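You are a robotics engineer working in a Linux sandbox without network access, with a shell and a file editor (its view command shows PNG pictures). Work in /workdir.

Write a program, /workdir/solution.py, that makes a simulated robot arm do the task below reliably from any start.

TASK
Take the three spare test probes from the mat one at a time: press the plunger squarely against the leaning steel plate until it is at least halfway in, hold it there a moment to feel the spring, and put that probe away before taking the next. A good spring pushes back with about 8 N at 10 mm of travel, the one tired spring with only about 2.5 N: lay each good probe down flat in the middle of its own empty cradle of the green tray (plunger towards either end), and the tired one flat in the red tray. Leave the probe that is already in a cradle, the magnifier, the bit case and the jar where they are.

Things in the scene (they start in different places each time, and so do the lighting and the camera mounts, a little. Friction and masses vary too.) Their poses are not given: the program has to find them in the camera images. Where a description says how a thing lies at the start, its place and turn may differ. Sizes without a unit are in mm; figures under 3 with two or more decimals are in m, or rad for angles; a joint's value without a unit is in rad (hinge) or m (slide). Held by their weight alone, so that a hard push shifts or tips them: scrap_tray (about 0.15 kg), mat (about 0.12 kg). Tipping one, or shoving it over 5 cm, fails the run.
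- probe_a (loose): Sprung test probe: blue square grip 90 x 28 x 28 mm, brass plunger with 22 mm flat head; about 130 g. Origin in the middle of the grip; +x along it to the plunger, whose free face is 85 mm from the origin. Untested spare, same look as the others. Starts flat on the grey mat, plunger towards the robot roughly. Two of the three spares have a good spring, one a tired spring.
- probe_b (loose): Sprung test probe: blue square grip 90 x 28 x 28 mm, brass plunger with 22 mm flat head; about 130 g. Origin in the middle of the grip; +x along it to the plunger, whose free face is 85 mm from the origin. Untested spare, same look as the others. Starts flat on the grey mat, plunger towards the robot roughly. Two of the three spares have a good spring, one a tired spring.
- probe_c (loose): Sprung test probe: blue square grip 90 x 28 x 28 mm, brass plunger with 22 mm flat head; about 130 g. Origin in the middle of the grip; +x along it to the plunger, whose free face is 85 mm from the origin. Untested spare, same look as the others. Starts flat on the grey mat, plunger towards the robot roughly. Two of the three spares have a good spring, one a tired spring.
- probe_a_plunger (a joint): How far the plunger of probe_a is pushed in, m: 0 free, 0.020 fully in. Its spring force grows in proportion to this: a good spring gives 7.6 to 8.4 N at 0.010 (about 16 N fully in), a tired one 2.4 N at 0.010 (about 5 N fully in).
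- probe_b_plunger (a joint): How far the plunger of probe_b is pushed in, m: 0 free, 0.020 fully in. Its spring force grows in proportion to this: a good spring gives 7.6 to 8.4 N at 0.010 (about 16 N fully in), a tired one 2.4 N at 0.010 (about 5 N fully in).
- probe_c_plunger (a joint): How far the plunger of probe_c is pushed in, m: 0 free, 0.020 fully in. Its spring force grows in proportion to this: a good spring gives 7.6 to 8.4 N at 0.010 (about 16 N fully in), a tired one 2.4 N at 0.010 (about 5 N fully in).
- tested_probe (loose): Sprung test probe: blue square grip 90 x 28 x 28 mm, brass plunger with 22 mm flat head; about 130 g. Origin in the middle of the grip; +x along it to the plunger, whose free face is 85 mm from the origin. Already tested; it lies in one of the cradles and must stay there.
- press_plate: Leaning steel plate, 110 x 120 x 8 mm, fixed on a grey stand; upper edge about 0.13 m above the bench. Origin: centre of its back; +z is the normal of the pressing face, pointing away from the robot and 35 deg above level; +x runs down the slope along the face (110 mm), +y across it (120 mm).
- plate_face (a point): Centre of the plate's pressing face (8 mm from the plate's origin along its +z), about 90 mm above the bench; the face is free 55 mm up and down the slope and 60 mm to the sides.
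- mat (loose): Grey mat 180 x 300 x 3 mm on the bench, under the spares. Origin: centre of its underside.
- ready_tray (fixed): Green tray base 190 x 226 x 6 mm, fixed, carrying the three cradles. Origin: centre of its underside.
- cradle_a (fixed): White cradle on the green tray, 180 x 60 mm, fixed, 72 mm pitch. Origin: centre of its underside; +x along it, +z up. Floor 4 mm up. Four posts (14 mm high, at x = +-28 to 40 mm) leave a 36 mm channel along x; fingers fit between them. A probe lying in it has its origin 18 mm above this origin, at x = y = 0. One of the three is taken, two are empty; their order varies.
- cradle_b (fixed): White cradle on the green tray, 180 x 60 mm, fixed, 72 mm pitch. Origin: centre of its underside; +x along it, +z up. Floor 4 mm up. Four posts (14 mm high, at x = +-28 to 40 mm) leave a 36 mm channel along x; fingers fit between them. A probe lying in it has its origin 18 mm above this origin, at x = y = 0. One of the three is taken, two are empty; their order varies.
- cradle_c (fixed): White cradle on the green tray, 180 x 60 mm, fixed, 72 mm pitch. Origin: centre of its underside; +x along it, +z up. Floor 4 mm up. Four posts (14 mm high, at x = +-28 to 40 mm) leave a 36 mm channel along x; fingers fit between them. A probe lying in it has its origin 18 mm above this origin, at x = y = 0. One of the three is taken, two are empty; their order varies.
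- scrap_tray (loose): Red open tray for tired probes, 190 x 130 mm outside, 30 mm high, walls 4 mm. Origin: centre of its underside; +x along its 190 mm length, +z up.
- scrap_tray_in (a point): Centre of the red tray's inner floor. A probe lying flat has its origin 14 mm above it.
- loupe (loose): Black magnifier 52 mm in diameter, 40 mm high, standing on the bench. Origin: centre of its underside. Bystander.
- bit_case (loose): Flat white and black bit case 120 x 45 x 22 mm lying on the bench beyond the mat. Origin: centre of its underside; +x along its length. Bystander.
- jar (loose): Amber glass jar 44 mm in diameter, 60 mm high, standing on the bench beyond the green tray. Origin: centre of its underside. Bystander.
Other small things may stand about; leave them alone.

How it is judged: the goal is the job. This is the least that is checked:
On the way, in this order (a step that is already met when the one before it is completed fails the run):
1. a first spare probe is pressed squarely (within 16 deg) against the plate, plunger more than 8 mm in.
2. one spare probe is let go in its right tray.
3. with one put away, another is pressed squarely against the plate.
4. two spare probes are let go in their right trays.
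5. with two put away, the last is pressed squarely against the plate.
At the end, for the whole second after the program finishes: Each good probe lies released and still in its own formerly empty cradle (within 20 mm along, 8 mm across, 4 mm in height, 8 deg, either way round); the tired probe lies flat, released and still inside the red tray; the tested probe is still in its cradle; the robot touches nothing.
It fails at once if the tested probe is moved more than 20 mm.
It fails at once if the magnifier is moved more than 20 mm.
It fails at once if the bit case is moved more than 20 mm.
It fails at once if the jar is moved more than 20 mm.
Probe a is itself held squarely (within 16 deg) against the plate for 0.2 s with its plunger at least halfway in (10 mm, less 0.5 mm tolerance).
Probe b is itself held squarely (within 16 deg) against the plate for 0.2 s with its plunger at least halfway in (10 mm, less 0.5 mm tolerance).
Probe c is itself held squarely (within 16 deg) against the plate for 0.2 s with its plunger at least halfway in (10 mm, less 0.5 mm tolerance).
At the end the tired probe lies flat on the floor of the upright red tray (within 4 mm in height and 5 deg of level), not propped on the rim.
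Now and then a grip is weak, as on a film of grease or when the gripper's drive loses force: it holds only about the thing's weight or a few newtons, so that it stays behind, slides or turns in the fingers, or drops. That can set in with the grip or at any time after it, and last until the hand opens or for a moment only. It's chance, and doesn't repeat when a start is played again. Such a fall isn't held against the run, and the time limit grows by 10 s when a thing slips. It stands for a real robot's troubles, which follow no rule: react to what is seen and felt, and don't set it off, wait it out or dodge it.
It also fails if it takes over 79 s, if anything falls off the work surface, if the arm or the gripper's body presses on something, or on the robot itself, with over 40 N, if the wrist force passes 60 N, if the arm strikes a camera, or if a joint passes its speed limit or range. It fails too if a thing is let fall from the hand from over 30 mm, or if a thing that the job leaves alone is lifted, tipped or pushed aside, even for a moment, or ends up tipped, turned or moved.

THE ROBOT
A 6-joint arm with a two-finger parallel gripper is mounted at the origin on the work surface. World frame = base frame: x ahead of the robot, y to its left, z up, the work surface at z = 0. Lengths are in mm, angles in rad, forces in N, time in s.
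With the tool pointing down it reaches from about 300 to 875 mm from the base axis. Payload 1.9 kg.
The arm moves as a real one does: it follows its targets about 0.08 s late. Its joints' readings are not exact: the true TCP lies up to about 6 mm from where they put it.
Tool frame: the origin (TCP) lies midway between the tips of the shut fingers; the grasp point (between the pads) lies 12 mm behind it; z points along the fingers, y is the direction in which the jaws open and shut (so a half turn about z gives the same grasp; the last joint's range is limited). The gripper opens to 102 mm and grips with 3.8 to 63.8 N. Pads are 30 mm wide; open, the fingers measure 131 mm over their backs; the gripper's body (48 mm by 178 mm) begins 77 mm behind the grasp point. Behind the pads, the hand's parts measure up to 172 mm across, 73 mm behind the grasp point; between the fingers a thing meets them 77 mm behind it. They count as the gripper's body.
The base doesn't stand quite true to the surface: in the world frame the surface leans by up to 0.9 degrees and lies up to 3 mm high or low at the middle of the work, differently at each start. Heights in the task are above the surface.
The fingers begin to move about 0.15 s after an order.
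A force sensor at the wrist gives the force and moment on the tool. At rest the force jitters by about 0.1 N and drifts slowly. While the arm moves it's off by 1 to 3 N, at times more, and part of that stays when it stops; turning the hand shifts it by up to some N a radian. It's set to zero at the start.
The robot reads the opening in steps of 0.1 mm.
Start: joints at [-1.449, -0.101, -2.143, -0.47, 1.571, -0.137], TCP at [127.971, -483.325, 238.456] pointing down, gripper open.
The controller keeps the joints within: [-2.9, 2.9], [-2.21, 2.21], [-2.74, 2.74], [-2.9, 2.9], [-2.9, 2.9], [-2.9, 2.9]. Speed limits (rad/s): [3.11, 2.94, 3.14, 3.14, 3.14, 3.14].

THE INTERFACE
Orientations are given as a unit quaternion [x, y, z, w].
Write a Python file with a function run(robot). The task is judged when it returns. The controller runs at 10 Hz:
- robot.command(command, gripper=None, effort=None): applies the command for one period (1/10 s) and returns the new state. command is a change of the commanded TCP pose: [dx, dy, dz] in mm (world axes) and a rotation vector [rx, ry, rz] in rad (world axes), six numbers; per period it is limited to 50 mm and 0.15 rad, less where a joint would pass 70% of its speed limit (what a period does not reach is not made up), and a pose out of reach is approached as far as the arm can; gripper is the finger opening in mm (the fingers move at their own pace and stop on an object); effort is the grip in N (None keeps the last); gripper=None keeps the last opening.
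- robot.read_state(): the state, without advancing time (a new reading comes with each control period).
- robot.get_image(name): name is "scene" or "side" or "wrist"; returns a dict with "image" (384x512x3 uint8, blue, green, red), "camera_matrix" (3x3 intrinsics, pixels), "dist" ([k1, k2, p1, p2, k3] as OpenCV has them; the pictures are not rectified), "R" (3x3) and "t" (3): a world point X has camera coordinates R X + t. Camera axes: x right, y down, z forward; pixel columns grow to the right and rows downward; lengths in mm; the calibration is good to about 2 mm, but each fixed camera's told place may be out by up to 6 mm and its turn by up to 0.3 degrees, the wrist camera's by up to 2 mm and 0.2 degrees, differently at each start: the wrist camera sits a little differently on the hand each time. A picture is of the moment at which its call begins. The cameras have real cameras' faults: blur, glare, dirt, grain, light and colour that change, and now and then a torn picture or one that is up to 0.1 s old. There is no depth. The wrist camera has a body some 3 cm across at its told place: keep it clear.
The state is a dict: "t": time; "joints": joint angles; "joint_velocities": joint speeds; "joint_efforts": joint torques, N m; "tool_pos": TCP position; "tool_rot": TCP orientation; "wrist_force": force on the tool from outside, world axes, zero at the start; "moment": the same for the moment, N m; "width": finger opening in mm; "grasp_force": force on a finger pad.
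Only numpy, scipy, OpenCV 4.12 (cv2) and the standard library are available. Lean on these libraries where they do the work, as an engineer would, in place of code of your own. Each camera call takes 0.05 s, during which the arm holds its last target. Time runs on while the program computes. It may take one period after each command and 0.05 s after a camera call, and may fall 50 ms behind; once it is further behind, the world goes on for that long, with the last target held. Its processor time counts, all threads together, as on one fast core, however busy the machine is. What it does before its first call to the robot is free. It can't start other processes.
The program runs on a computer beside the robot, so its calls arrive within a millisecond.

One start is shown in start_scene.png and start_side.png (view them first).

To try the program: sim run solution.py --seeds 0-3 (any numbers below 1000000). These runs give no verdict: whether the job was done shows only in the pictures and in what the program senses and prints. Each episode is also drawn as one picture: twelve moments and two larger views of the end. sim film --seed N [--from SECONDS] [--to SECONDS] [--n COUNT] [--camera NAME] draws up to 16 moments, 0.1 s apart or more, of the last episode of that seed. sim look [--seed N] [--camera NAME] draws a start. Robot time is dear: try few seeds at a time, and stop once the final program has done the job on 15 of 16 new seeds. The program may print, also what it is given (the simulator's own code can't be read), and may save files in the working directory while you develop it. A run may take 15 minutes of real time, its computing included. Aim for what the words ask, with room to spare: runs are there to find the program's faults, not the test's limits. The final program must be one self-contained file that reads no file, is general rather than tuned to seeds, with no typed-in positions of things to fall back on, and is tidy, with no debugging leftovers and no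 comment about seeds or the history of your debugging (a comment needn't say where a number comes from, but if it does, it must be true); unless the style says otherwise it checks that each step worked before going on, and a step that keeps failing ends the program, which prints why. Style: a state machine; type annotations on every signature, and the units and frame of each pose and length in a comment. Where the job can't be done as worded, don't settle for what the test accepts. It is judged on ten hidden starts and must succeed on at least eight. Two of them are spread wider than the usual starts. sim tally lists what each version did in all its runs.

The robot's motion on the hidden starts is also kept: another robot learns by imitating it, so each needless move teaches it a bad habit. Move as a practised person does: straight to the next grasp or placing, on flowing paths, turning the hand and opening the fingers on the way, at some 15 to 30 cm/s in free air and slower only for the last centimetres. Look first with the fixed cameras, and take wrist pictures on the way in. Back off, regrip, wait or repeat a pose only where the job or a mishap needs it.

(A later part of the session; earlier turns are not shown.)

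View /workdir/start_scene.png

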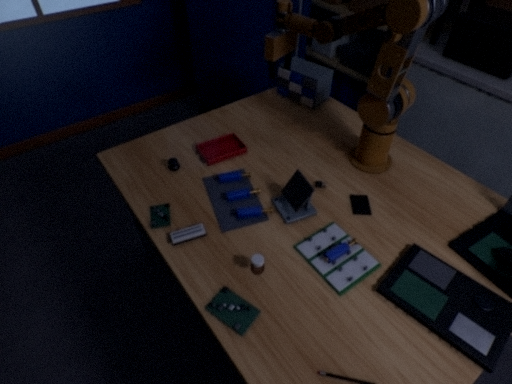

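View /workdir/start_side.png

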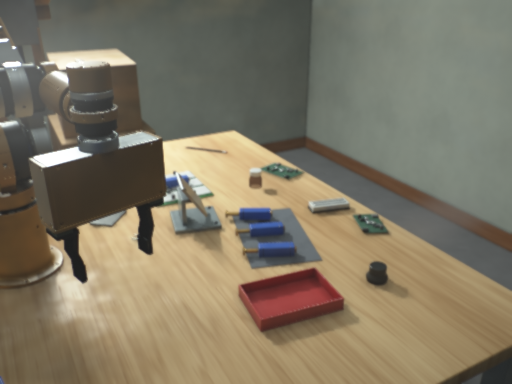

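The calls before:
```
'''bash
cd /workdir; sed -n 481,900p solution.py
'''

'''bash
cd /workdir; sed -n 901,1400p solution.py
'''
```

```text
    best, best_merit = None, 0.5
    for lift, tilt, turn in itertools.product((0.0, 18.0), (0.0, 0.25, -0.25), (0.0, 0.3, -0.3)):
        start = rough + make_pose(lift * ray, turn, tilt)
        probe, _ = fit_edges(view, Thing(PROBE, start, spread(10, 9, 0.15, 0.15)))
        probe, share = fit_edges(view, Thing(PROBE, probe.pose, spread(6, 9, 0.08, 0.12)))
        merit = share - 0.2 * abs(probe.pose[4])
        if merit > best_merit and is_new(probe):
            best, best_merit = probe, merit
        if best_merit > 0.85:
            break
    return best, best_merit


def shaft_shows(view: View, probe: Pose, end: float) -> float:
    """How much brassier than its flanks the line beyond one end of the grip is (+1 is the tail)."""
    points = np.array([[[end * x, y, 0] for x in range(57, 78, 2)] for y in (-11, -2, 2, 11)])
    colours = view.sample(view.image, view.project(to_world(probe, points)))
    left, a, b, right = colours @ BRASS / (colours.sum(-1) + 0.3)
    return float(np.median((a + b) / 2 - (left + right) / 2))


class TailMark:
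    """The look of a held probe's brass tail cap, which tells whether the probe has moved."""

    def __init__(self, view: View, probe: Pose) -> None:
        self.probe = probe      # hand frame, as the wrist camera sees it
        self.pixel = view.project(to_world(probe, np.array([[45.0, 0, 8]])))[0]
        self.template = self.blueness(view, (27, 17))

    def blueness(self, view: View, size: tuple[int, int]) -> Array:
        patch = cv2.getRectSubPix(view.image, size, tuple(self.pixel))
        return (patch @ BLUE / (patch.sum(-1) + 0.3)).astype(np.float32)

    def unmoved(self, view: View) -> bool:
        match = cv2.matchTemplate(self.blueness(view, (33, 41)), self.template, cv2.TM_CCOEFF_NORMED)
        _, likeness, _, (_, row) = cv2.minMaxLoc(match)
        return likeness > 0.7 and abs(row - len(match) // 2) <= 5      # pixels, about 3.5 mm


def taken_cradle(views: Sequence[View], tray: Pose) -> int:
    """Index of the cradle that looks bluest."""
    spots = np.array([[[x, y, 30] for x in range(-30, 31, 6)] for y in CRADLE_Y])
    colours = [view.sample(view.image, view.project(to_world(tray, spots))) for view in views]
    return int(np.argmax(sum((colour @ BLUE / (colour.sum(-1) + 0.25)).mean(1) for colour in colours)))


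def find_ready_tray(views: Sequence[View]) -> Thing | None:
    green = np.clip(colour_map(views[0], GREEN, 8.0), -0.02, 0.08)
    pattern = [(0, 230, 266, -1), (0, 192, 228, 1)] + [(y, 180, 60, -1) for y in CRADLE_Y]
    (pose, _), = match_pattern(green, pattern, np.radians(np.arange(-48, 49, 6)), 1)
    return settle(views, READY, pose)


def find_scrap_tray(views: Sequence[View]) -> Thing | None:
    red = sum(colour_map(view, RED, 15.0) for view in views)
    (pose, _), = match_pattern(red, [(0, 250, 200, -1), (0, 195, 145, 1)],
                               np.radians(np.arange(-90, 90, 15)), 1)
    return settle(views, SCRAP, pose)


def find_plate(views: Sequence[View], others: Sequence[Thing]) -> Thing | None:
    """Try the plate's edges all over the free bench, facing away from the robot, in the first view."""
    view = views[0]
    smooth = cv2.GaussianBlur(np.sqrt(np.maximum(view.image, 0) + 0.02) @ PLATE.colour.T, (0, 0), 1.3)
    gx, gy = cv2.Sobel(smooth, -1, 1, 0, scale=1 / 8), cv2.Sobel(smooth, -1, 0, 1, scale=1 / 8)
    doubled = np.dstack([(gx * gx - gy * gy).sum(-1), 2 * (gx * gy).sum(-1)])
    doubled /= (gx * gx + gy * gy).sum(-1, keepdims=True) + 0.015 ** 2

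    cells = BENCH[::2, ::2][IN_REACH[::2, ::2]]
    cells = np.column_stack([cells, np.zeros(len(cells))])
    redness = view.sample(view.image, view.project(cells + FACE_HEIGHT * UP)[None])[0]
    wood = np.median(redness[:, 0] / (redness[:, 2] + 0.02))
    keep = (redness[:, 0] + 0.03) / (redness[:, 2] + 0.03) > wood + 0.1
    keep &= (np.linalg.norm(cells, axis=1) < 700) & (np.abs(cells[:, 1]) < cells[:, 0])
    for other in others:
        keep &= np.linalg.norm(cells[:, :2] - other.pose[:2], axis=1) > 90
    cells = cells[keep]
    if not len(cells):
        return None

    poses, scores = [], []
    for yaw in np.radians(np.arange(-42, 43, 7)):
        index, normal = edge_samples(view, PLATE, make_pose(np.median(cells, 0), yaw), screened=False)
        outline = to_world(make_pose((0, 0, 0), yaw), PLATE.points[index[::2]])
        nx, ny = normal[::2].T
        seen = view.sample(doubled, view.project((cells[:, None] + outline).astype(np.float32)))
        score = (seen[..., 0] * (nx * nx - ny * ny) + seen[..., 1] * 2 * nx * ny).mean(1)
        poses.append(make_pose(cells[score.argmax()], yaw))
        scores.append(score.max())
    return settle(views, PLATE, poses[int(np.argmax(scores))])


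# ---------------------------------------------------------------------------------- motion

PERIOD = 0.1            # s, one command
CRUISE = 290.0          # mm/s
ACCELERATION = 650.0    # mm/s^2
TURN_LENGTH = 250.0     # mm of path that a radian of turning counts as
YAW_RANGE = 2.85        # rad, hand yaw either way from the first joint's heading
FLANGE = 228.0 * UP     # mm, hand frame: where the last two joints' axes meet
ARM_OFFSET = 68.3       # mm, of that point to the left of the first joint's heading
PLATE_MARGIN = 24.0     # mm to keep from the plate in passing
STRAIGHT = 32.0         # mm, straight run into and out of a grasp or a tray
ARCH = 88.0             # mm, lift that takes the fingertips over everything but the plate


def hand_pose(tcp: Array, tool: Array) -> Pose:
    """Hand pose from the TCP (mm, world) and the tool's rotation matrix."""
    return make_pose(tcp - TCP_BELOW_GRASP * tool[:, 2],
                     np.arctan2(tool[1, 0], tool[0, 0]), np.arcsin(tool[2, 0]))


def hand_for(probe: Pose, grip: Pose) -> Pose:
    """Hand pose that brings a probe, held at grip (hand frame), to the given pose."""
    hand = make_pose(probe[:3], *(probe[3:] - grip[3:]))
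    return moved(hand, -axes(hand) @ grip[:3])


def within_yaw_range(hand: Pose) -> Pose:
    """The hand pose with its yaw unwound and limited to what the last joint can do."""
    x, y, _ = to_world(hand, FLANGE[None])[0]
    heading = np.arctan2(y, x) - np.arcsin(ARM_OFFSET / np.hypot(x, y))
    yaw = heading + np.clip(wrap(hand[3] - heading), -YAW_RANGE, YAW_RANGE)
    return make_pose(hand[:3], yaw, hand[4])


def line(start: Pose, end: Pose) -> Array:
    return np.linspace(start, end, 12)


def arch(start: Pose, leave: Array, goal: Pose, enter: Array, straight: float, detour: Array) -> Array:
    """Path that leaves start along one vector, swings over and reaches goal down another (mm, world).

    The last `straight` mm run along `enter`; the middle of the swing bulges towards `detour`.
    """
    out, back = moved(start, leave + detour / 4), moved(goal, enter + detour[2] / 2 * UP)
    first = moved(start, leave * min(0.5, STRAIGHT / (np.linalg.norm(leave) + 1e-6)))
    last = moved(goal, enter * straight / np.linalg.norm(enter))
    middle = [moved((out + back) / 2, detour * [0.75, 0.75, 0.4])] if detour.any() else []
    corners = np.array([first, out, *middle, back, last])
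    swing = BSpline([0, 0, *np.linspace(0, 1, len(corners) - 1), 1, 1], corners, 2)
    return np.vstack([line(start, first), swing(np.linspace(0, 1, 72)), line(last, goal)])


def timed(path: Array, end_speed: float) -> Iterator[tuple[Pose, float]]:
    """The path's poses one period apart, each with the length (mm) still to go."""
    metric = np.array([1, 1, 1, TURN_LENGTH, TURN_LENGTH])
    run = np.append(0, np.cumsum(np.linalg.norm(np.diff(path, axis=0) * metric, axis=1)))
    along = np.linspace(0, max(run[-1], 0.1), max(int(run[-1] / 2), 3) + 1)
    points = np.column_stack([np.interp(along, run, column) for column in path.T])
    bend = np.linalg.norm(np.gradient(np.gradient(points[:, :3], along, axis=0), along, axis=0), axis=1)
    limit = np.minimum(CRUISE ** 2, np.maximum(1.5 * ACCELERATION / (bend + 1e-9), 80.0 ** 2))
    braking = 0.4 * (along[-1] - along) + np.maximum(along[-1] - along - 25, 0)   # gentle at the last
    limit = np.minimum(limit, end_speed ** 2 + ACCELERATION * braking)
    limit[0] = 15.0 ** 2
    speed = np.sqrt((limit + 2 * ACCELERATION * np.abs(along[:, None] - along)).min(1))
    clock = np.append(0, np.cumsum(2 * np.diff(along) / (speed[1:] + speed[:-1])))
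    for moment in np.linspace(0, clock[-1], int(np.ceil(clock[-1] / PERIOD)) + 1)[1:]:
        pose = np.array([np.interp(moment, clock, column) for column in points.T])
        yield pose, float(along[-1] - np.interp(moment, clock, along))


def clearance(poses: Array, parts: Sequence[Box], obstacles: Sequence[Box]) -> Array:
    """For each hand pose, the least gap (mm) between the parts (hand frame) and the obstacles."""
    lattice = np.array(list(itertools.product((-1, 0, 1), (-1, -0.5, 0, 0.5, 1), (-1, 0, 1))))
    points = to_world(poses, np.vstack([to_world(part.pose, lattice * part.half) for part in parts]))
    return np.min([obstacle.distance(points).min(-1) for obstacle in obstacles], axis=0)


class Arm:
    """The robot, commanded in hand poses."""

    def __init__(self, robot: Any) -> None:
        self.robot = robot
        self.state = robot.read_state()
        self.target = self.pose
        self.opening = self.width                   # mm, as ordered
        self.effort = GRIP_FORCE                    # N, as ordered
        self.forces = deque([self.force], maxlen=6)     # N, world, the latest readings
        wrist = make_view([robot.get_image("wrist")], 0.0)
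        self.mount_rot = wrist.rot @ axes(self.pose)    # hand frame to wrist camera
        self.mount_shift = wrist.rot @ self.pose[:3] + wrist.shift

    @property
    def pose(self) -> Pose:
        return hand_pose(np.array(self.state["tool_pos"]),
                         Rotation.from_quat(self.state["tool_rot"]).as_matrix())

    @property
    def force(self) -> Array:
        return np.array(self.state["wrist_force"])

    @property
    def width(self) -> float:
        return float(self.state["width"])

    @property
    def jolt(self) -> Array:
        """Recent change of the wrist force (N, world), which is free of the sensor's slow errors."""
        return self.force - np.median(list(self.forces)[:3], axis=0)

    def step(self, pose: Pose) -> None:
        """Command a hand pose for one period."""
        new, old = axes(pose), axes(self.target)
        shift = pose[:3] - self.target[:3] - TCP_BELOW_GRASP * (new - old)[:, 2]
        turn = Rotation.from_matrix(new @ old.T).as_rotvec()
        self.state = self.robot.command([*shift, *turn], gripper=self.opening, effort=self.effort)
        self.target = pose
        self.forces.append(self.force)

    def yield_to_contact(self) -> None:
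        """Stop pushing: make the present position the target."""
        self.step(make_pose(self.pose[:3], *self.target[3:]))

    def brake(self, last_step: Array) -> None:
        """Come to rest from a motion of last_step per period."""
        for share in (0.55, 0.2):
            self.step(self.target + share * last_step)

    def set_fingers(self, opening: float) -> None:
        """Order an opening (mm) and stand until the fingers have reached it or gripped."""
        self.opening = opening
        for tick in range(12):
            before = self.width
            self.step(self.target)
            gripped = opening < before and tick >= 2 and abs(self.width - before) < 0.3
            if gripped or abs(self.width - opening) < 3:
                return

    def wrist_views(self, shot: dict[str, Any], carried: Sequence[Box]) -> tuple[View, View]:
        """A wrist picture as seen in the world frame and in the hand frame."""
        world = make_view([shot], 1.5)
        hand = View(world.image, world.matrix, self.mount_rot, self.mount_shift, 0.0, world.clear)
        parts = hand_boxes(self.width)
        world.clear = hand.screened([*parts, *carried]).clear
        return world, hand.screened(parts[:1])

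    def fixed_views(self) -> list[View]:
        parts = [part.placed(self.pose) for part in hand_boxes(self.width)]
        shots = [[self.robot.get_image(name) for _ in range(count)]
                 for name, count in (("scene", 3), ("side", 1))]
        return [make_view(burst, 5.0).screened(parts) for burst in shots]


# ---------------------------------------------------------------------------------- the spring

GOOD_RATE, TIRED_RATE = 0.8, 0.24   # N/mm
PRESS_DEPTH = 15.0                  # mm of plunger travel to aim for
PRESS_STEP = 2.5                    # mm a period
STANDOFF = 17.0                     # mm between plunger and plate where the slow push begins


def fit_spring(travel: Sequence[float], push: Sequence[float]) -> tuple[float, float, float]:
    """Explain forces (N) over travel (mm past the expected touch) by one of the two springs.

    Returns its rate (N/mm), the travel at which the plunger touched, and the present force.
    """
    touch = np.arange(-STANDOFF, 30, 0.25)
    squeeze = np.maximum(np.array(travel) - touch[:, None], 0)
    fits = []
    for rate in (GOOD_RATE, TIRED_RATE):
        offset = np.array(push) - rate * squeeze
        cost = offset.var(1) * len(push) / 0.3 ** 2 + (touch / 5.0) ** 2
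        best = cost.argmin()
        fits.append((cost[best], rate, touch[best], push[-1] - offset[best].mean()))
    return min(fits)[1:]


# ---------------------------------------------------------------------------------- the job

GRIP_FORCE = 50.0               # N
EASED_GRIP = 5.0                # N, lets a probe swivel flat in the fingers
GRASP_OPENING = 50.0            # mm
RELEASE_OPENING = 44.0          # mm
GRASP_ABOVE_AXIS = 5.5          # mm, keeps the fingertips off the mat
HOVER = 125.0                   # mm, height of the grasp point for a close look
MAX_MISHAPS = 8                 # per probe


class State(Enum):
    SURVEY = auto()     # find everything with the fixed cameras
    CHOOSE = auto()     # take on the nearest spare
    PICK = auto()       # go to it and grip it
    PRESS = auto()      # carry it to the plate and feel the spring
    PUT_AWAY = auto()   # lay it in its tray
    SET_DOWN = auto()   # it shifted before the test: lay it on the mat for a new grip
    SEARCH = auto()     # it is not where it should be: look for it
    WITHDRAW = auto()
    DONE = auto()


class Mishap(Exception):
    """A step went wrong; the job goes on in the given state."""

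    def __init__(self, reason: str, resume: State) -> None:
        super().__init__(reason)
        self.resume = resume


class Failure(Exception):
    """The job cannot go on."""


@dataclass(eq=False)
class Spare:
    thing: Thing
    home: Pose                  # where it lay on the mat
    good: bool | None = None    # None until tested
    cradle: int | None = None
    propped: bool = False       # it fell and does not lie flat
    put_away: bool = False
    mishaps: int = 0


class Job:
    def __init__(self, robot: Any) -> None:
        self.arm = Arm(robot)
        self.plate: Thing
        self.ready: Thing
        self.scrap: Thing
        self.spare: Spare                       # the one being worked on
        self.spares: list[Spare] = []
        self.taken = 0                          # index of the tested probe's cradle
        self.grip: Pose | None = None           # the held probe, hand frame
        self.mark: TailMark | None = None       # its tail as the wrist camera first saw it
        self.doubts = 0                         # pictures in a row that did not show it there
        self.drift = np.zeros(5)                # its change of pose since the grasp, hand frame
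        self.slipped = False                    # its pose in the fingers is no longer trusted
        self.pressing = False
        self.leave = np.zeros(3)                # mm, world: the way out of the present pose
        self.registered = False                 # whether the fixed cameras' error is taken out
        self.sighted = False                    # whether this move's goal was seen from close by

    def run(self) -> None:
        steps = {State.SURVEY: self.survey, State.CHOOSE: self.choose, State.PICK: self.pick,
                 State.PRESS: self.press, State.PUT_AWAY: self.put_away,
                 State.SET_DOWN: self.set_down, State.SEARCH: self.search,
                 State.WITHDRAW: self.withdraw}
        state = State.SURVEY
        while state is not State.DONE:
            try:
                state = steps[state]()
            except Mishap as mishap:
                print(f"{self.arm.state['t']:.1f} s, {state.name}: {mishap}")
                self.spare.mishaps += 1
                if self.spare.mishaps > MAX_MISHAPS:
                    raise Failure(f"{state.name} keeps failing: {mishap}") from mishap
                state = mishap.resume

    # ------------------------------------------------------------------ where things are

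    def cradle_pose(self, index: int) -> Pose:
        """Pose of a probe lying in a cradle."""
        return compose(self.ready.pose, make_pose((0, CRADLE_Y[index], CRADLE_FLOOR + HALF_GRIP)))

    def destination(self, aside: float = 0.0, turn: float = 0.0) -> Pose:
        """Where the present spare belongs, moved aside (mm) and turned (rad) in its tray."""
        if self.spare.good:
            return compose(self.cradle_pose(self.spare.cradle), make_pose((0, aside, 0), turn))
        middle = compose(self.scrap.pose, make_pose((0, aside, SCRAP_FLOOR + HALF_GRIP), turn))
        return compose(middle, make_pose((18, 0, 0)))       # centred plunger and all

    def at_destination(self, probe: Pose) -> bool:
        """Whether a probe at this pose lies as the present spare should."""
        if self.spare.good is None:
            return False
        goal = self.destination()
        x, y, z = np.abs(to_local(goal, probe[:3]))
        flat = z < 10 and abs(probe[4]) < 0.1
        if self.spare.good:
            return flat and x < 15 and y < 6 and abs(wrap(probe[3] - goal[3], np.pi)) < 0.11
        ends = to_local(self.scrap.pose, to_world(probe, np.array([[-TIP, 0, 0], [48, 0, 0]])))
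        return flat and bool((np.abs(ends[:, :2]) < (92, 55)).all())

    def grasp_tilt(self) -> float:
        """Hand tilt (rad) for gripping: leaning back here keeps the wrist from the base at the plate."""
        return float(np.radians(np.interp(np.linalg.norm(self.plate.pose[:2]), (350, 390), (-25, -15))))

    def other_probes(self) -> list[Pose]:
        return [self.cradle_pose(self.taken)] + [s.thing.pose for s in self.spares if s is not self.spare]

    def waiting(self) -> list[Thing]:
        return [s.thing for s in self.spares if not s.put_away and s is not self.spare]

    def obstacles(self) -> list[Box]:
        """Everything known that the fingers could meet when they reach for the present spare."""
        walls = [box((0, side * 63, 15), (190, 4, 30)) for side in (-1, 1)]
        walls += [box((side * 93, 0, 15), (4, 130, 30)) for side in (-1, 1)]
        posts = [box((x, y + side * 22, 17), (12, 8, 14))
                 for x, y, side in itertools.product((-34, 34), CRADLE_Y, (-1, 1))]
        low = ([wall.placed(self.scrap.pose) for wall in walls]
               + [post.placed(self.ready.pose) for post in posts]
               + [solid.placed(pose) for pose in self.other_probes() for solid in PROBE_SOLIDS])
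        return self.plate.solids() + [s for s in low if s.distance(self.spare.thing.pose[:3]) < 80]

    def carried(self) -> list[Box]:
        return [] if self.grip is None else [solid.placed(self.grip) for solid in PROBE_SOLIDS]

    # ------------------------------------------------------------------ watching

    def study(self, shot: dict[str, Any], things: Sequence[Thing]) -> None:
        """Use a wrist picture to check the grip and refine things, the first being the goal."""
        world, hand = self.arm.wrist_views(shot, self.carried())
        if self.grip is not None and not self.slipped:
            self.check_grip(hand)
        for thing in things:
            # The arm's reading errors change along the way, so older sightings count for less.
            way = 0.0 if thing.seen_from is None else np.linalg.norm(world.eye - thing.seen_from)
            fresh = Thing(thing.shape, thing.pose, thing.spread + way / 100 * spread(1.5, 1.5, 0.005, 0.0))
            if track(world, fresh):
                thing.pose, thing.spread, thing.seen_from = fresh.pose, fresh.spread, world.eye
                self.sighted |= thing is things[0] and np.linalg.norm(world.eye - thing.pose[:3]) < 380

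    def register(self) -> None:
        """Move what only the fixed cameras have seen by the error they made on the spares."""
        seen = [spare for spare in self.spares if spare.thing.seen_from is not None]
        error = np.mean([spare.thing.pose[:3] - spare.home[:3] for spare in seen], axis=0)
        for thing in (self.plate, self.ready, self.scrap):
            thing.pose = moved(thing.pose, error)
        for spare in self.spares:
```

```text
            spare.home = spare.thing.pose if spare in seen else moved(spare.home, error)
        self.registered = True

    def check_grip(self, hand: View) -> None:
        """Follow the held probe: allow for a small shift while carrying, else call it slipped."""
        expected = self.grip if self.mark is None else self.mark.probe
        seen, share = fit_edges(hand, Thing(PROBE, expected, spread(4, 4, 0.003, 0.2)))
        change = seen.pose - expected
        if self.mark is None and share > 0.45 and np.linalg.norm(change[:2]) < 12:
            self.mark = TailMark(hand, seen.pose)
            self.grip[1] = seen.pose[1]     # cancels the camera's sideways error when placing
            self.doubts = 0
            return
        nodded = share > AGREEMENT and abs(change[4]) > np.radians(7 if self.pressing else 5)
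        steady = self.mark is not None and self.mark.unmoved(hand) and not nodded
        self.doubts = 0 if steady else self.doubts + 1
        if self.doubts < 2:
            return
        self.drift = self.drift + change
        small = np.linalg.norm(self.drift[:3]) < 14 and abs(self.drift[4]) < np.radians(17)
        if small and share > 0.7 and not self.pressing:
            print(f"{self.arm.state['t']:.1f} s: allowing for a turn of {np.degrees(change[4]):.0f} deg",
                  f"and a slide of {np.linalg.norm(change[:3]):.0f} mm in the fingers")
            self.grip = self.grip + change * [1, 0, 1, 0, 1]
            self.mark, self.doubts = TailMark(hand, seen.pose), 0
        else:
            self.slipped = True

    def look(self, things: Sequence[Thing] = ()) -> None:
        """Study a wrist picture now, and a second one if the grip looks doubtful."""
        self.study(self.arm.robot.get_image("wrist"), things)
        if self.grip is not None and self.doubts == 1:
            self.study(self.arm.robot.get_image("wrist"), things)

    def dropped(self) -> Mishap | None:
        """The mishap to report if the held probe is gone."""
        if self.grip is None or self.arm.width > 20:
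            return None
        self.spare.thing.pose = compose(self.arm.pose, self.grip)
        self.grip, self.doubts, self.arm.opening = None, 0, GRASP_OPENING
        self.arm.effort = GRIP_FORCE
        return Mishap("the probe left the fingers", State.SEARCH)

    # ------------------------------------------------------------------ moving

    def follow(self, path: Array, end_speed: float, goal: Callable[[], Pose] | None = None,
               things: Sequence[Thing] = ()) -> bool:
        """Run along a path, taking wrist pictures and bending it to where goal() has moved.

        Returns False if the hand ran into something.
        """
        arm, shot, bend, since_shot = self.arm, None, np.zeros(5), 1
        slipped_before, reaching = self.slipped, bool(things) and things[0] is self.spare.thing
        close_looks = [135.0, 85.0]     # mm to go
        self.sighted = False
        arm.forces.clear()
        for pose, to_go in timed(path, end_speed):
            if goal is not None:
                bend += 0.5 * ((goal() - path[-1]) * min(1.0, 120 / max(to_go, 1.0)) - bend)
            last_step = pose + bend - arm.target
            arm.step(pose + bend)
            if shot is not None:
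                self.study(shot, things)
                shot = None

            trouble = self.dropped()
            if trouble is None and self.slipped and not slipped_before:
                trouble = Mishap("the probe shifted in the fingers", self.after_slip())
            if reaching and to_go < 50 and not self.sighted:
                trouble = Mishap("the wrist camera did not find the probe", State.SEARCH)
            if trouble is not None:
                arm.brake(last_step)
                raise trouble
            resistance = -arm.jolt @ last_step[:3] / (np.linalg.norm(last_step[:3]) + 1e-6)
            if resistance > (7 if to_go < 90 else 20):
                arm.yield_to_contact()
                return False

            since_shot += 1
            due = self.doubts == 1 or (since_shot >= 5 and to_go > 190)
            while close_looks and to_go < close_looks[0]:
                close_looks, due = close_looks[1:], True
            if due and to_go > 25 and (things or self.grip is not None):
                shot, since_shot = arm.robot.get_image("wrist"), 0
        return True

    def rise(self, height: float) -> None:
        """Go straight up until the grasp point is at height mm."""
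        self.leave = np.zeros(3)
        start = self.arm.target
        if start[2] < height - 5:
            self.follow(line(start, moved(start, (height - start[2]) * UP)), 30)

    def travel(self, goal: Callable[[], Pose], enter: Array, end_speed: float,
               things: Sequence[Thing], straight: float = STRAIGHT) -> bool:
        """Swing over to goal(), clear of the plate, arriving against the vector enter (mm, world)."""
        start, end = self.arm.target, goal()
        leave = self.leave if self.leave.any() else max(ARCH + 20 - start[2], 0.0) * UP
        parts = [*hand_boxes(max(self.arm.width, self.arm.opening)), WRIST_CAMERA, *self.carried()]
        plate = self.plate.solids()[:1]
        ends = np.array([start, end])
        shortfall = np.maximum(PLATE_MARGIN - clearance(ends, parts, plate), 0)
        options = []
        for out, up in ((0, 0), (45, 0), (0, 45), (90, 0), (50, 70), (140, 0), (110, 110), (0, 190),
                        (160, 190)):
            detour = out * axes(self.plate.pose)[:, 0] + up * UP
            path = arch(start, leave, end, enter, straight, detour)
            poses = path[12:-12:2]
            # Near an end that is itself close to the plate, the margin cannot be had in full.
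            nearness = np.maximum(1 - np.linalg.norm(poses[:, None, :3] - ends[:, :3], axis=-1) / 100, 0)
            gap = (clearance(poses, parts, plate) + nearness @ shortfall).min()
            options.append((gap - 0.02 * (out + up), path))
            if gap >= PLATE_MARGIN:
                break
        self.leave = np.zeros(3)
        return self.follow(max(options, key=lambda option: option[0])[1], end_speed, goal, things)

    def lower(self, floor: float, speed: float, limit: float) -> bool:
        """Go down (mm/s) until the bench pushes back with limit N; False if floor (mm) comes first."""
        arm = self.arm
        free = np.median([force[2] for force in list(arm.forces)[-3:]])
        while arm.target[2] > floor:
            arm.step(moved(arm.target, -speed * PERIOD * UP))
            if (trouble := self.dropped()) is not None:
                raise trouble
            if arm.force[2] - free > limit:
                return True
        return False

    def lay(self, spot: Callable[[], Pose], things: Sequence[Thing], leeway: float) -> None:
        """Lay the held probe at spot(), whose height is known to leeway mm, and open the fingers."""
        arm = self.arm

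        def above(height: float) -> Callable[[], Pose]:
            return lambda: moved(hand_for(spot(), self.grip), height * UP)

        if self.slipped:
            # It may hang askew: feel for its lowest point, then let it swivel flat.
            if np.linalg.norm((above(0)() - arm.target)[:2]) > 6:
                if not self.travel(above(70), 45 * UP, 45, things, straight=10):
                    self.rise(arm.target[2] + 40)
                    raise Mishap("the probe caught on something", self.after_slip())
            if self.lower(above(leeway + 6)()[2], 45, 2.5) or self.lower(above(-leeway)()[2], 20, 2.5):
                arm.effort = EASED_GRIP
                arm.yield_to_contact()
                self.lower(above(-2)()[2], 25, 9)
        else:
            if self.travel(above(leeway), (ARCH - leeway) * UP, 20, things):
                self.lower(above(-leeway - 3)()[2], 13, 2.0)
            if arm.pose[2] > above(leeway + 4)()[2]:
                self.rise(arm.target[2] + 20)
                self.slipped = True
                raise Mishap("the probe met something on its way down", self.after_slip())
        self.spare.thing, self.spare.propped = Thing(PROBE, spot(), spread(4, 3, 0.04)), False
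        arm.opening, arm.effort = RELEASE_OPENING, GRIP_FORCE
        self.grip, self.doubts = None, 0
        arm.yield_to_contact()
        arm.set_fingers(RELEASE_OPENING)
        self.leave = ARCH * UP

    def after_slip(self) -> State:
        return State.SET_DOWN if self.spare.good is None else State.PUT_AWAY

    # ------------------------------------------------------------------ states

    def survey(self) -> State:
        for _ in range(3):
            views = self.arm.fixed_views()
            ready, scrap = find_ready_tray(views), find_scrap_tray(views)
            if ready is None or scrap is None:
                missing = "the green tray" if ready is None else "the red tray"
                continue
            self.ready, self.scrap, self.taken = ready, scrap, taken_cradle(views, ready.pose)
            patches = blue_patches(views, 3, [self.cradle_pose(index) for index in range(3)])
            probes = [probe for pose in patches if (probe := settle(views, PROBE, pose))]
            plate = find_plate(views, [ready, scrap, *probes])
            if plate is None or len(probes) < 3:
                missing = "the plate" if plate is None else "three spare probes"
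                continue
            self.plate = plate
            self.spares = [Spare(probe, probe.pose) for probe in probes]
            return State.CHOOSE
        raise Failure(f"the fixed cameras do not show {missing}")

    def choose(self) -> State:
        waiting = [spare for spare in self.spares if not spare.put_away]
        if not waiting:
            return State.WITHDRAW
        self.spare = min(waiting, key=lambda s: np.linalg.norm(s.thing.pose[:2] - self.arm.target[:2]))
        return State.PICK

    def pick(self) -> State:
        arm, probe = self.arm, self.spare.thing

        def grasp(shift: float, tilt: float) -> Pose:
            point = to_world(probe.pose, np.array([[shift, 0, GRASP_ABOVE_AXIS]]))[0]
            return within_yaw_range(make_pose(point, probe.pose[3], tilt))

        # The usual grasp, unless a neighbour is in the way of the hand.
        obstacles, options = self.obstacles(), []
        for shift, tilt, opening in itertools.product((0, 10, -10, 20, -20), (self.grasp_tilt(), 0.0),
                                                      (GRASP_OPENING, 42.0, 36.0)):
            descent = np.array([moved(grasp(shift, tilt), z * UP) for z in (0, 15, 40)])
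            gap = clearance(descent, [*hand_boxes(opening), WRIST_CAMERA], obstacles).min()
            options.append((gap - 0.08 * abs(shift) - 0.5 * (tilt == 0), shift, tilt, opening))
            if gap > 3:
                break
        _, shift, tilt, arm.opening = max(options)
        arrived = self.travel(lambda: grasp(shift, tilt), ARCH * UP, 25, [probe, *self.waiting()])
        if not arrived:
            if arm.pose[2] > grasp(shift, tilt)[2] + 8:
                raise Mishap("the fingers met something above the probe", State.SEARCH)
            arm.step(moved(arm.target, 2 * UP))
        arm.set_fingers(0.0)
        if 25 < arm.width < 42 and arm.state["grasp_force"] < GRIP_FORCE / 3:
            print(f"{arm.state['t']:.1f} s: the grip is weak, gripping again")
            arm.set_fingers(RELEASE_OPENING)
            arm.set_fingers(0.0)
        if not 25 < (width := arm.width) < 42:
            arm.set_fingers(GRASP_OPENING)
            raise Mishap(f"the fingers closed to {width:.0f} mm", State.SEARCH)
        if not self.registered:
            self.register()
        x, _, z = to_local(arm.pose, probe.pose[:3])
        self.grip = make_pose((x, 0, z), 0.0, probe.pose[4] - arm.pose[4])
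        self.mark, self.doubts, self.slipped = None, 0, self.spare.propped
        self.drift = np.zeros(5)
        self.look()
        self.draw_from_under_plate()
        self.leave = ARCH * UP
        if self.slipped:
            raise Mishap("the probe does not sit squarely in the fingers", self.after_slip())
        return State.PRESS if self.spare.good is None else State.PUT_AWAY

    def draw_from_under_plate(self) -> None:
        """Draw a fallen probe out sideways if the plate overhangs it."""
        start, out = self.arm.target, axes(self.plate.pose)[:, 0]
        for pull in (0.0, 15.0, 30.0, 50.0, 75.0):
            lift = np.array([moved(start, pull * out + z * UP) for z in range(0, 60, 6)])
            if clearance(lift, self.carried(), self.plate.solids()[:1]).min() > 4:
                break
        if pull:
            self.follow(line(start, moved(start, pull * out + 3 * UP)), 30)

    def facing_plate(self, gap: float) -> Pose:
        """Hand pose with the plunger square to the middle of the plate and gap mm short of it."""
        face = compose(self.plate.pose, make_pose(FACE_HEIGHT * UP, 0.0, PLATE_TILT))
        return hand_for(moved(face, axes(face)[:, 0] * (TIP + gap)), self.grip)

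    def feel_spring(self, normal: Array) -> tuple[float, float, float]:
        """Push in against the plate's normal (world) and hold.

        Returns the spring's rate (N/mm), the plunger's depth (mm) and the force (N).
        """
        arm, touch_pose, travel, push = self.arm, self.facing_plate(0.0), [], []
        advance, held = PRESS_STEP, 0
        while held < 5:
            arm.step(moved(arm.target, -advance * normal))
            travel.append(float((touch_pose - arm.pose)[:3] @ normal))
            push.append(float(arm.force @ normal))
            rate, touch, force = fit_spring(travel, push)
            depth = min(travel[-1] - touch, force / rate + 1.5)     # the force must bear it out
            missing = PRESS_DEPTH - depth - 0.8 * advance           # the arm lags behind its target
            deep_enough = missing < (2.5 if held else 0.8) or force > 17
            advance = 0.0 if deep_enough else min(0.9 * missing, PRESS_STEP)
            held = 0 if advance else held + 1
            if held == 4 or (force > 1.5 and len(travel) % 4 == 0):
                self.look()
            if (trouble := self.dropped()) is not None:
                raise trouble
            if self.slipped:
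                raise Mishap("the probe slid in the fingers", State.SET_DOWN)
            if travel[-1] > PRESS_DEPTH + 22:
                raise Mishap("the plunger found too little resistance", State.SET_DOWN)
        self.plate.pose = moved(self.plate.pose, -0.6 * touch * normal)
        return rate, depth, force

    def press(self) -> State:
        arm = self.arm
        normal = axes(make_pose((0, 0, 0), self.plate.pose[3], PLATE_TILT))[:, 0]
        arrived = self.travel(lambda: self.facing_plate(STANDOFF), 30 * normal, PRESS_STEP / PERIOD,
                              [], straight=8)
        self.leave = 70 * normal
        if not arrived:
            raise Mishap("the probe met something short of the plate", State.SET_DOWN)
        self.pressing = True
        try:
            rate, depth, force = self.feel_spring(normal)
        finally:
            self.pressing = False
        if depth < 12 or abs(force / (rate * depth) - 1) > 0.3:
            raise Mishap(f"{force:.1f} N at {depth:.1f} mm fits neither spring", State.SET_DOWN)

        self.spare.good = rate == GOOD_RATE
        print(f"{arm.state['t']:.1f} s: {force:.1f} N at {depth:.1f} mm,",
              "a good spring" if self.spare.good else "a tired spring")
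        if self.spare.good:
            free = set(range(3)) - {self.taken} - {spare.cradle for spare in self.spares}
            if not free:
                raise Failure("a third good spring, and no cradle left for it")
            # The farther cradle first, so that the next probe need not pass over this one.
            self.spare.cradle = max(free, key=lambda i: np.linalg.norm((self.cradle_pose(i) - arm.target)[:2]))
        return State.PUT_AWAY

    def put_away(self) -> State:
        def spot(aside: float, turn: float) -> Pose:
            # After an off-centre grasp the probe gives way a little, so the fingers miss the posts.
            offset = to_local(self.grip, np.zeros(3))[0]
            probe = compose(self.destination(aside, turn), make_pose((np.clip(offset, -9, 9) - offset, 0, 0)))
            return make_pose(probe[:3], within_yaw_range(hand_for(probe, self.grip))[3])

        # The usual way round and in the middle, unless the plate is too near the hand.
        options = []
        for turn, aside in itertools.product((0.0, np.pi), (0.0,) if self.spare.good else (0.0, 18.0, -18.0)):
            probe = spot(aside, turn)
            if abs(wrap(probe[3] - self.destination(aside, turn)[3])) < 0.04:
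                descent = np.array([moved(hand_for(probe, self.grip), z * UP) for z in range(0, 60, 15)])
                parts = [*hand_boxes(RELEASE_OPENING), WRIST_CAMERA]
                gap = clearance(descent, parts, self.plate.solids()).min()
                options.append((gap - 4 * (turn > 0), aside, turn))
                if gap > 9:
                    break
        _, aside, turn = max(options)
        tray, leeway = (self.ready, 6.0) if self.spare.good else (self.scrap, 10.0)
        self.lay(lambda: spot(aside, turn), [tray], leeway)
        if self.slipped:
            return State.SEARCH
        world, _ = self.arm.wrist_views(self.arm.robot.get_image("wrist"), [])
        if not (track(world, self.spare.thing) and self.at_destination(self.spare.thing.pose)):
            raise Mishap("the probe is not seen where it was laid", State.SEARCH)
        self.spare.put_away = True
        return State.CHOOSE

    def set_down(self) -> State:
        self.lay(lambda: self.spare.home, [], 6.0)
        return State.SEARCH

    def search(self) -> State:
        arm, spare = self.arm, self.spare
        arm.opening = GRASP_OPENING
        self.rise(HOVER)
        if arm.width < RELEASE_OPENING - 5:
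            arm.set_fingers(GRASP_OPENING)
        last = spare.thing.pose
        view, probe = self.look_for_spare()
        if probe is None:
            patches = blue_patches([view, *arm.fixed_views()], 1, self.other_probes())
            if not patches:
                raise Mishap("no camera shows the probe", State.SEARCH)
            # Look from a little nearer the robot, and from a new side after each failure.
            yaw = last[3] + 0.3 * (-1) ** spare.mishaps * (spare.mishaps > 1)
            over = within_yaw_range(make_pose((*patches[0][:2], HOVER + 35), yaw, self.grasp_tilt()))
            self.travel(lambda: moved(over, -25 * axes(over)[:, 0]), UP, 30, [], straight=0)
            view, probe = self.look_for_spare()
        if probe is None:
            raise Mishap("the wrist camera does not show the probe", State.SEARCH)

        # It most likely points as it did before, unless the brass shaft says otherwise.
        if abs(wrap(probe.pose[3] - last[3])) > np.pi / 2:
            probe.pose = end_for_end(probe.pose)
        if shaft_shows(view, probe.pose, 1) > max(shaft_shows(view, probe.pose, -1), 0) + 0.02:
            probe.pose = end_for_end(probe.pose)
        spare.propped = abs(probe.pose[4]) > 0.1 or probe.pose[2] > spare.home[2] + 15
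        if not spare.propped:
            probe.pose[4] = 0.0
        spare.thing = Thing(PROBE, probe.pose, spread(4, 3, 0.04, 0.08 if spare.propped else 1e-4))
        spare.put_away = self.at_destination(probe.pose)
        return State.CHOOSE if spare.put_away else State.PICK

    def look_for_spare(self) -> tuple[View, Thing | None]:
        """A wrist picture, and the present spare if it shows there from end to end."""
        view, _ = self.arm.wrist_views(self.arm.robot.get_image("wrist"), [])
        for other in self.waiting():
            track(view, other)
        known = self.other_probes()
        best, best_merit = None, 0.0
        for patch in blue_patches([view], 2, known):
            probe, merit = fit_fallen(view, patch, known)
            if probe is not None and merit > best_merit:
                best, best_merit = probe, merit
            if best_merit > 0.7:
                break
        ends = np.array([[-70.0, 0, 0], [70, 0, 0]])
        return view, best if best is not None and view.shows(to_world(best.pose, ends)).all() else None

    def withdraw(self) -> State:
        self.rise(HOVER - 15)
        print(f"{self.arm.state['t']:.1f} s: all three probes are tested and put away")
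        return State.DONE


def run(robot: Any) -> None:
    try:
        Job(robot).run()
    except Failure as failure:
        print(f"Stopped: {failure}")
```

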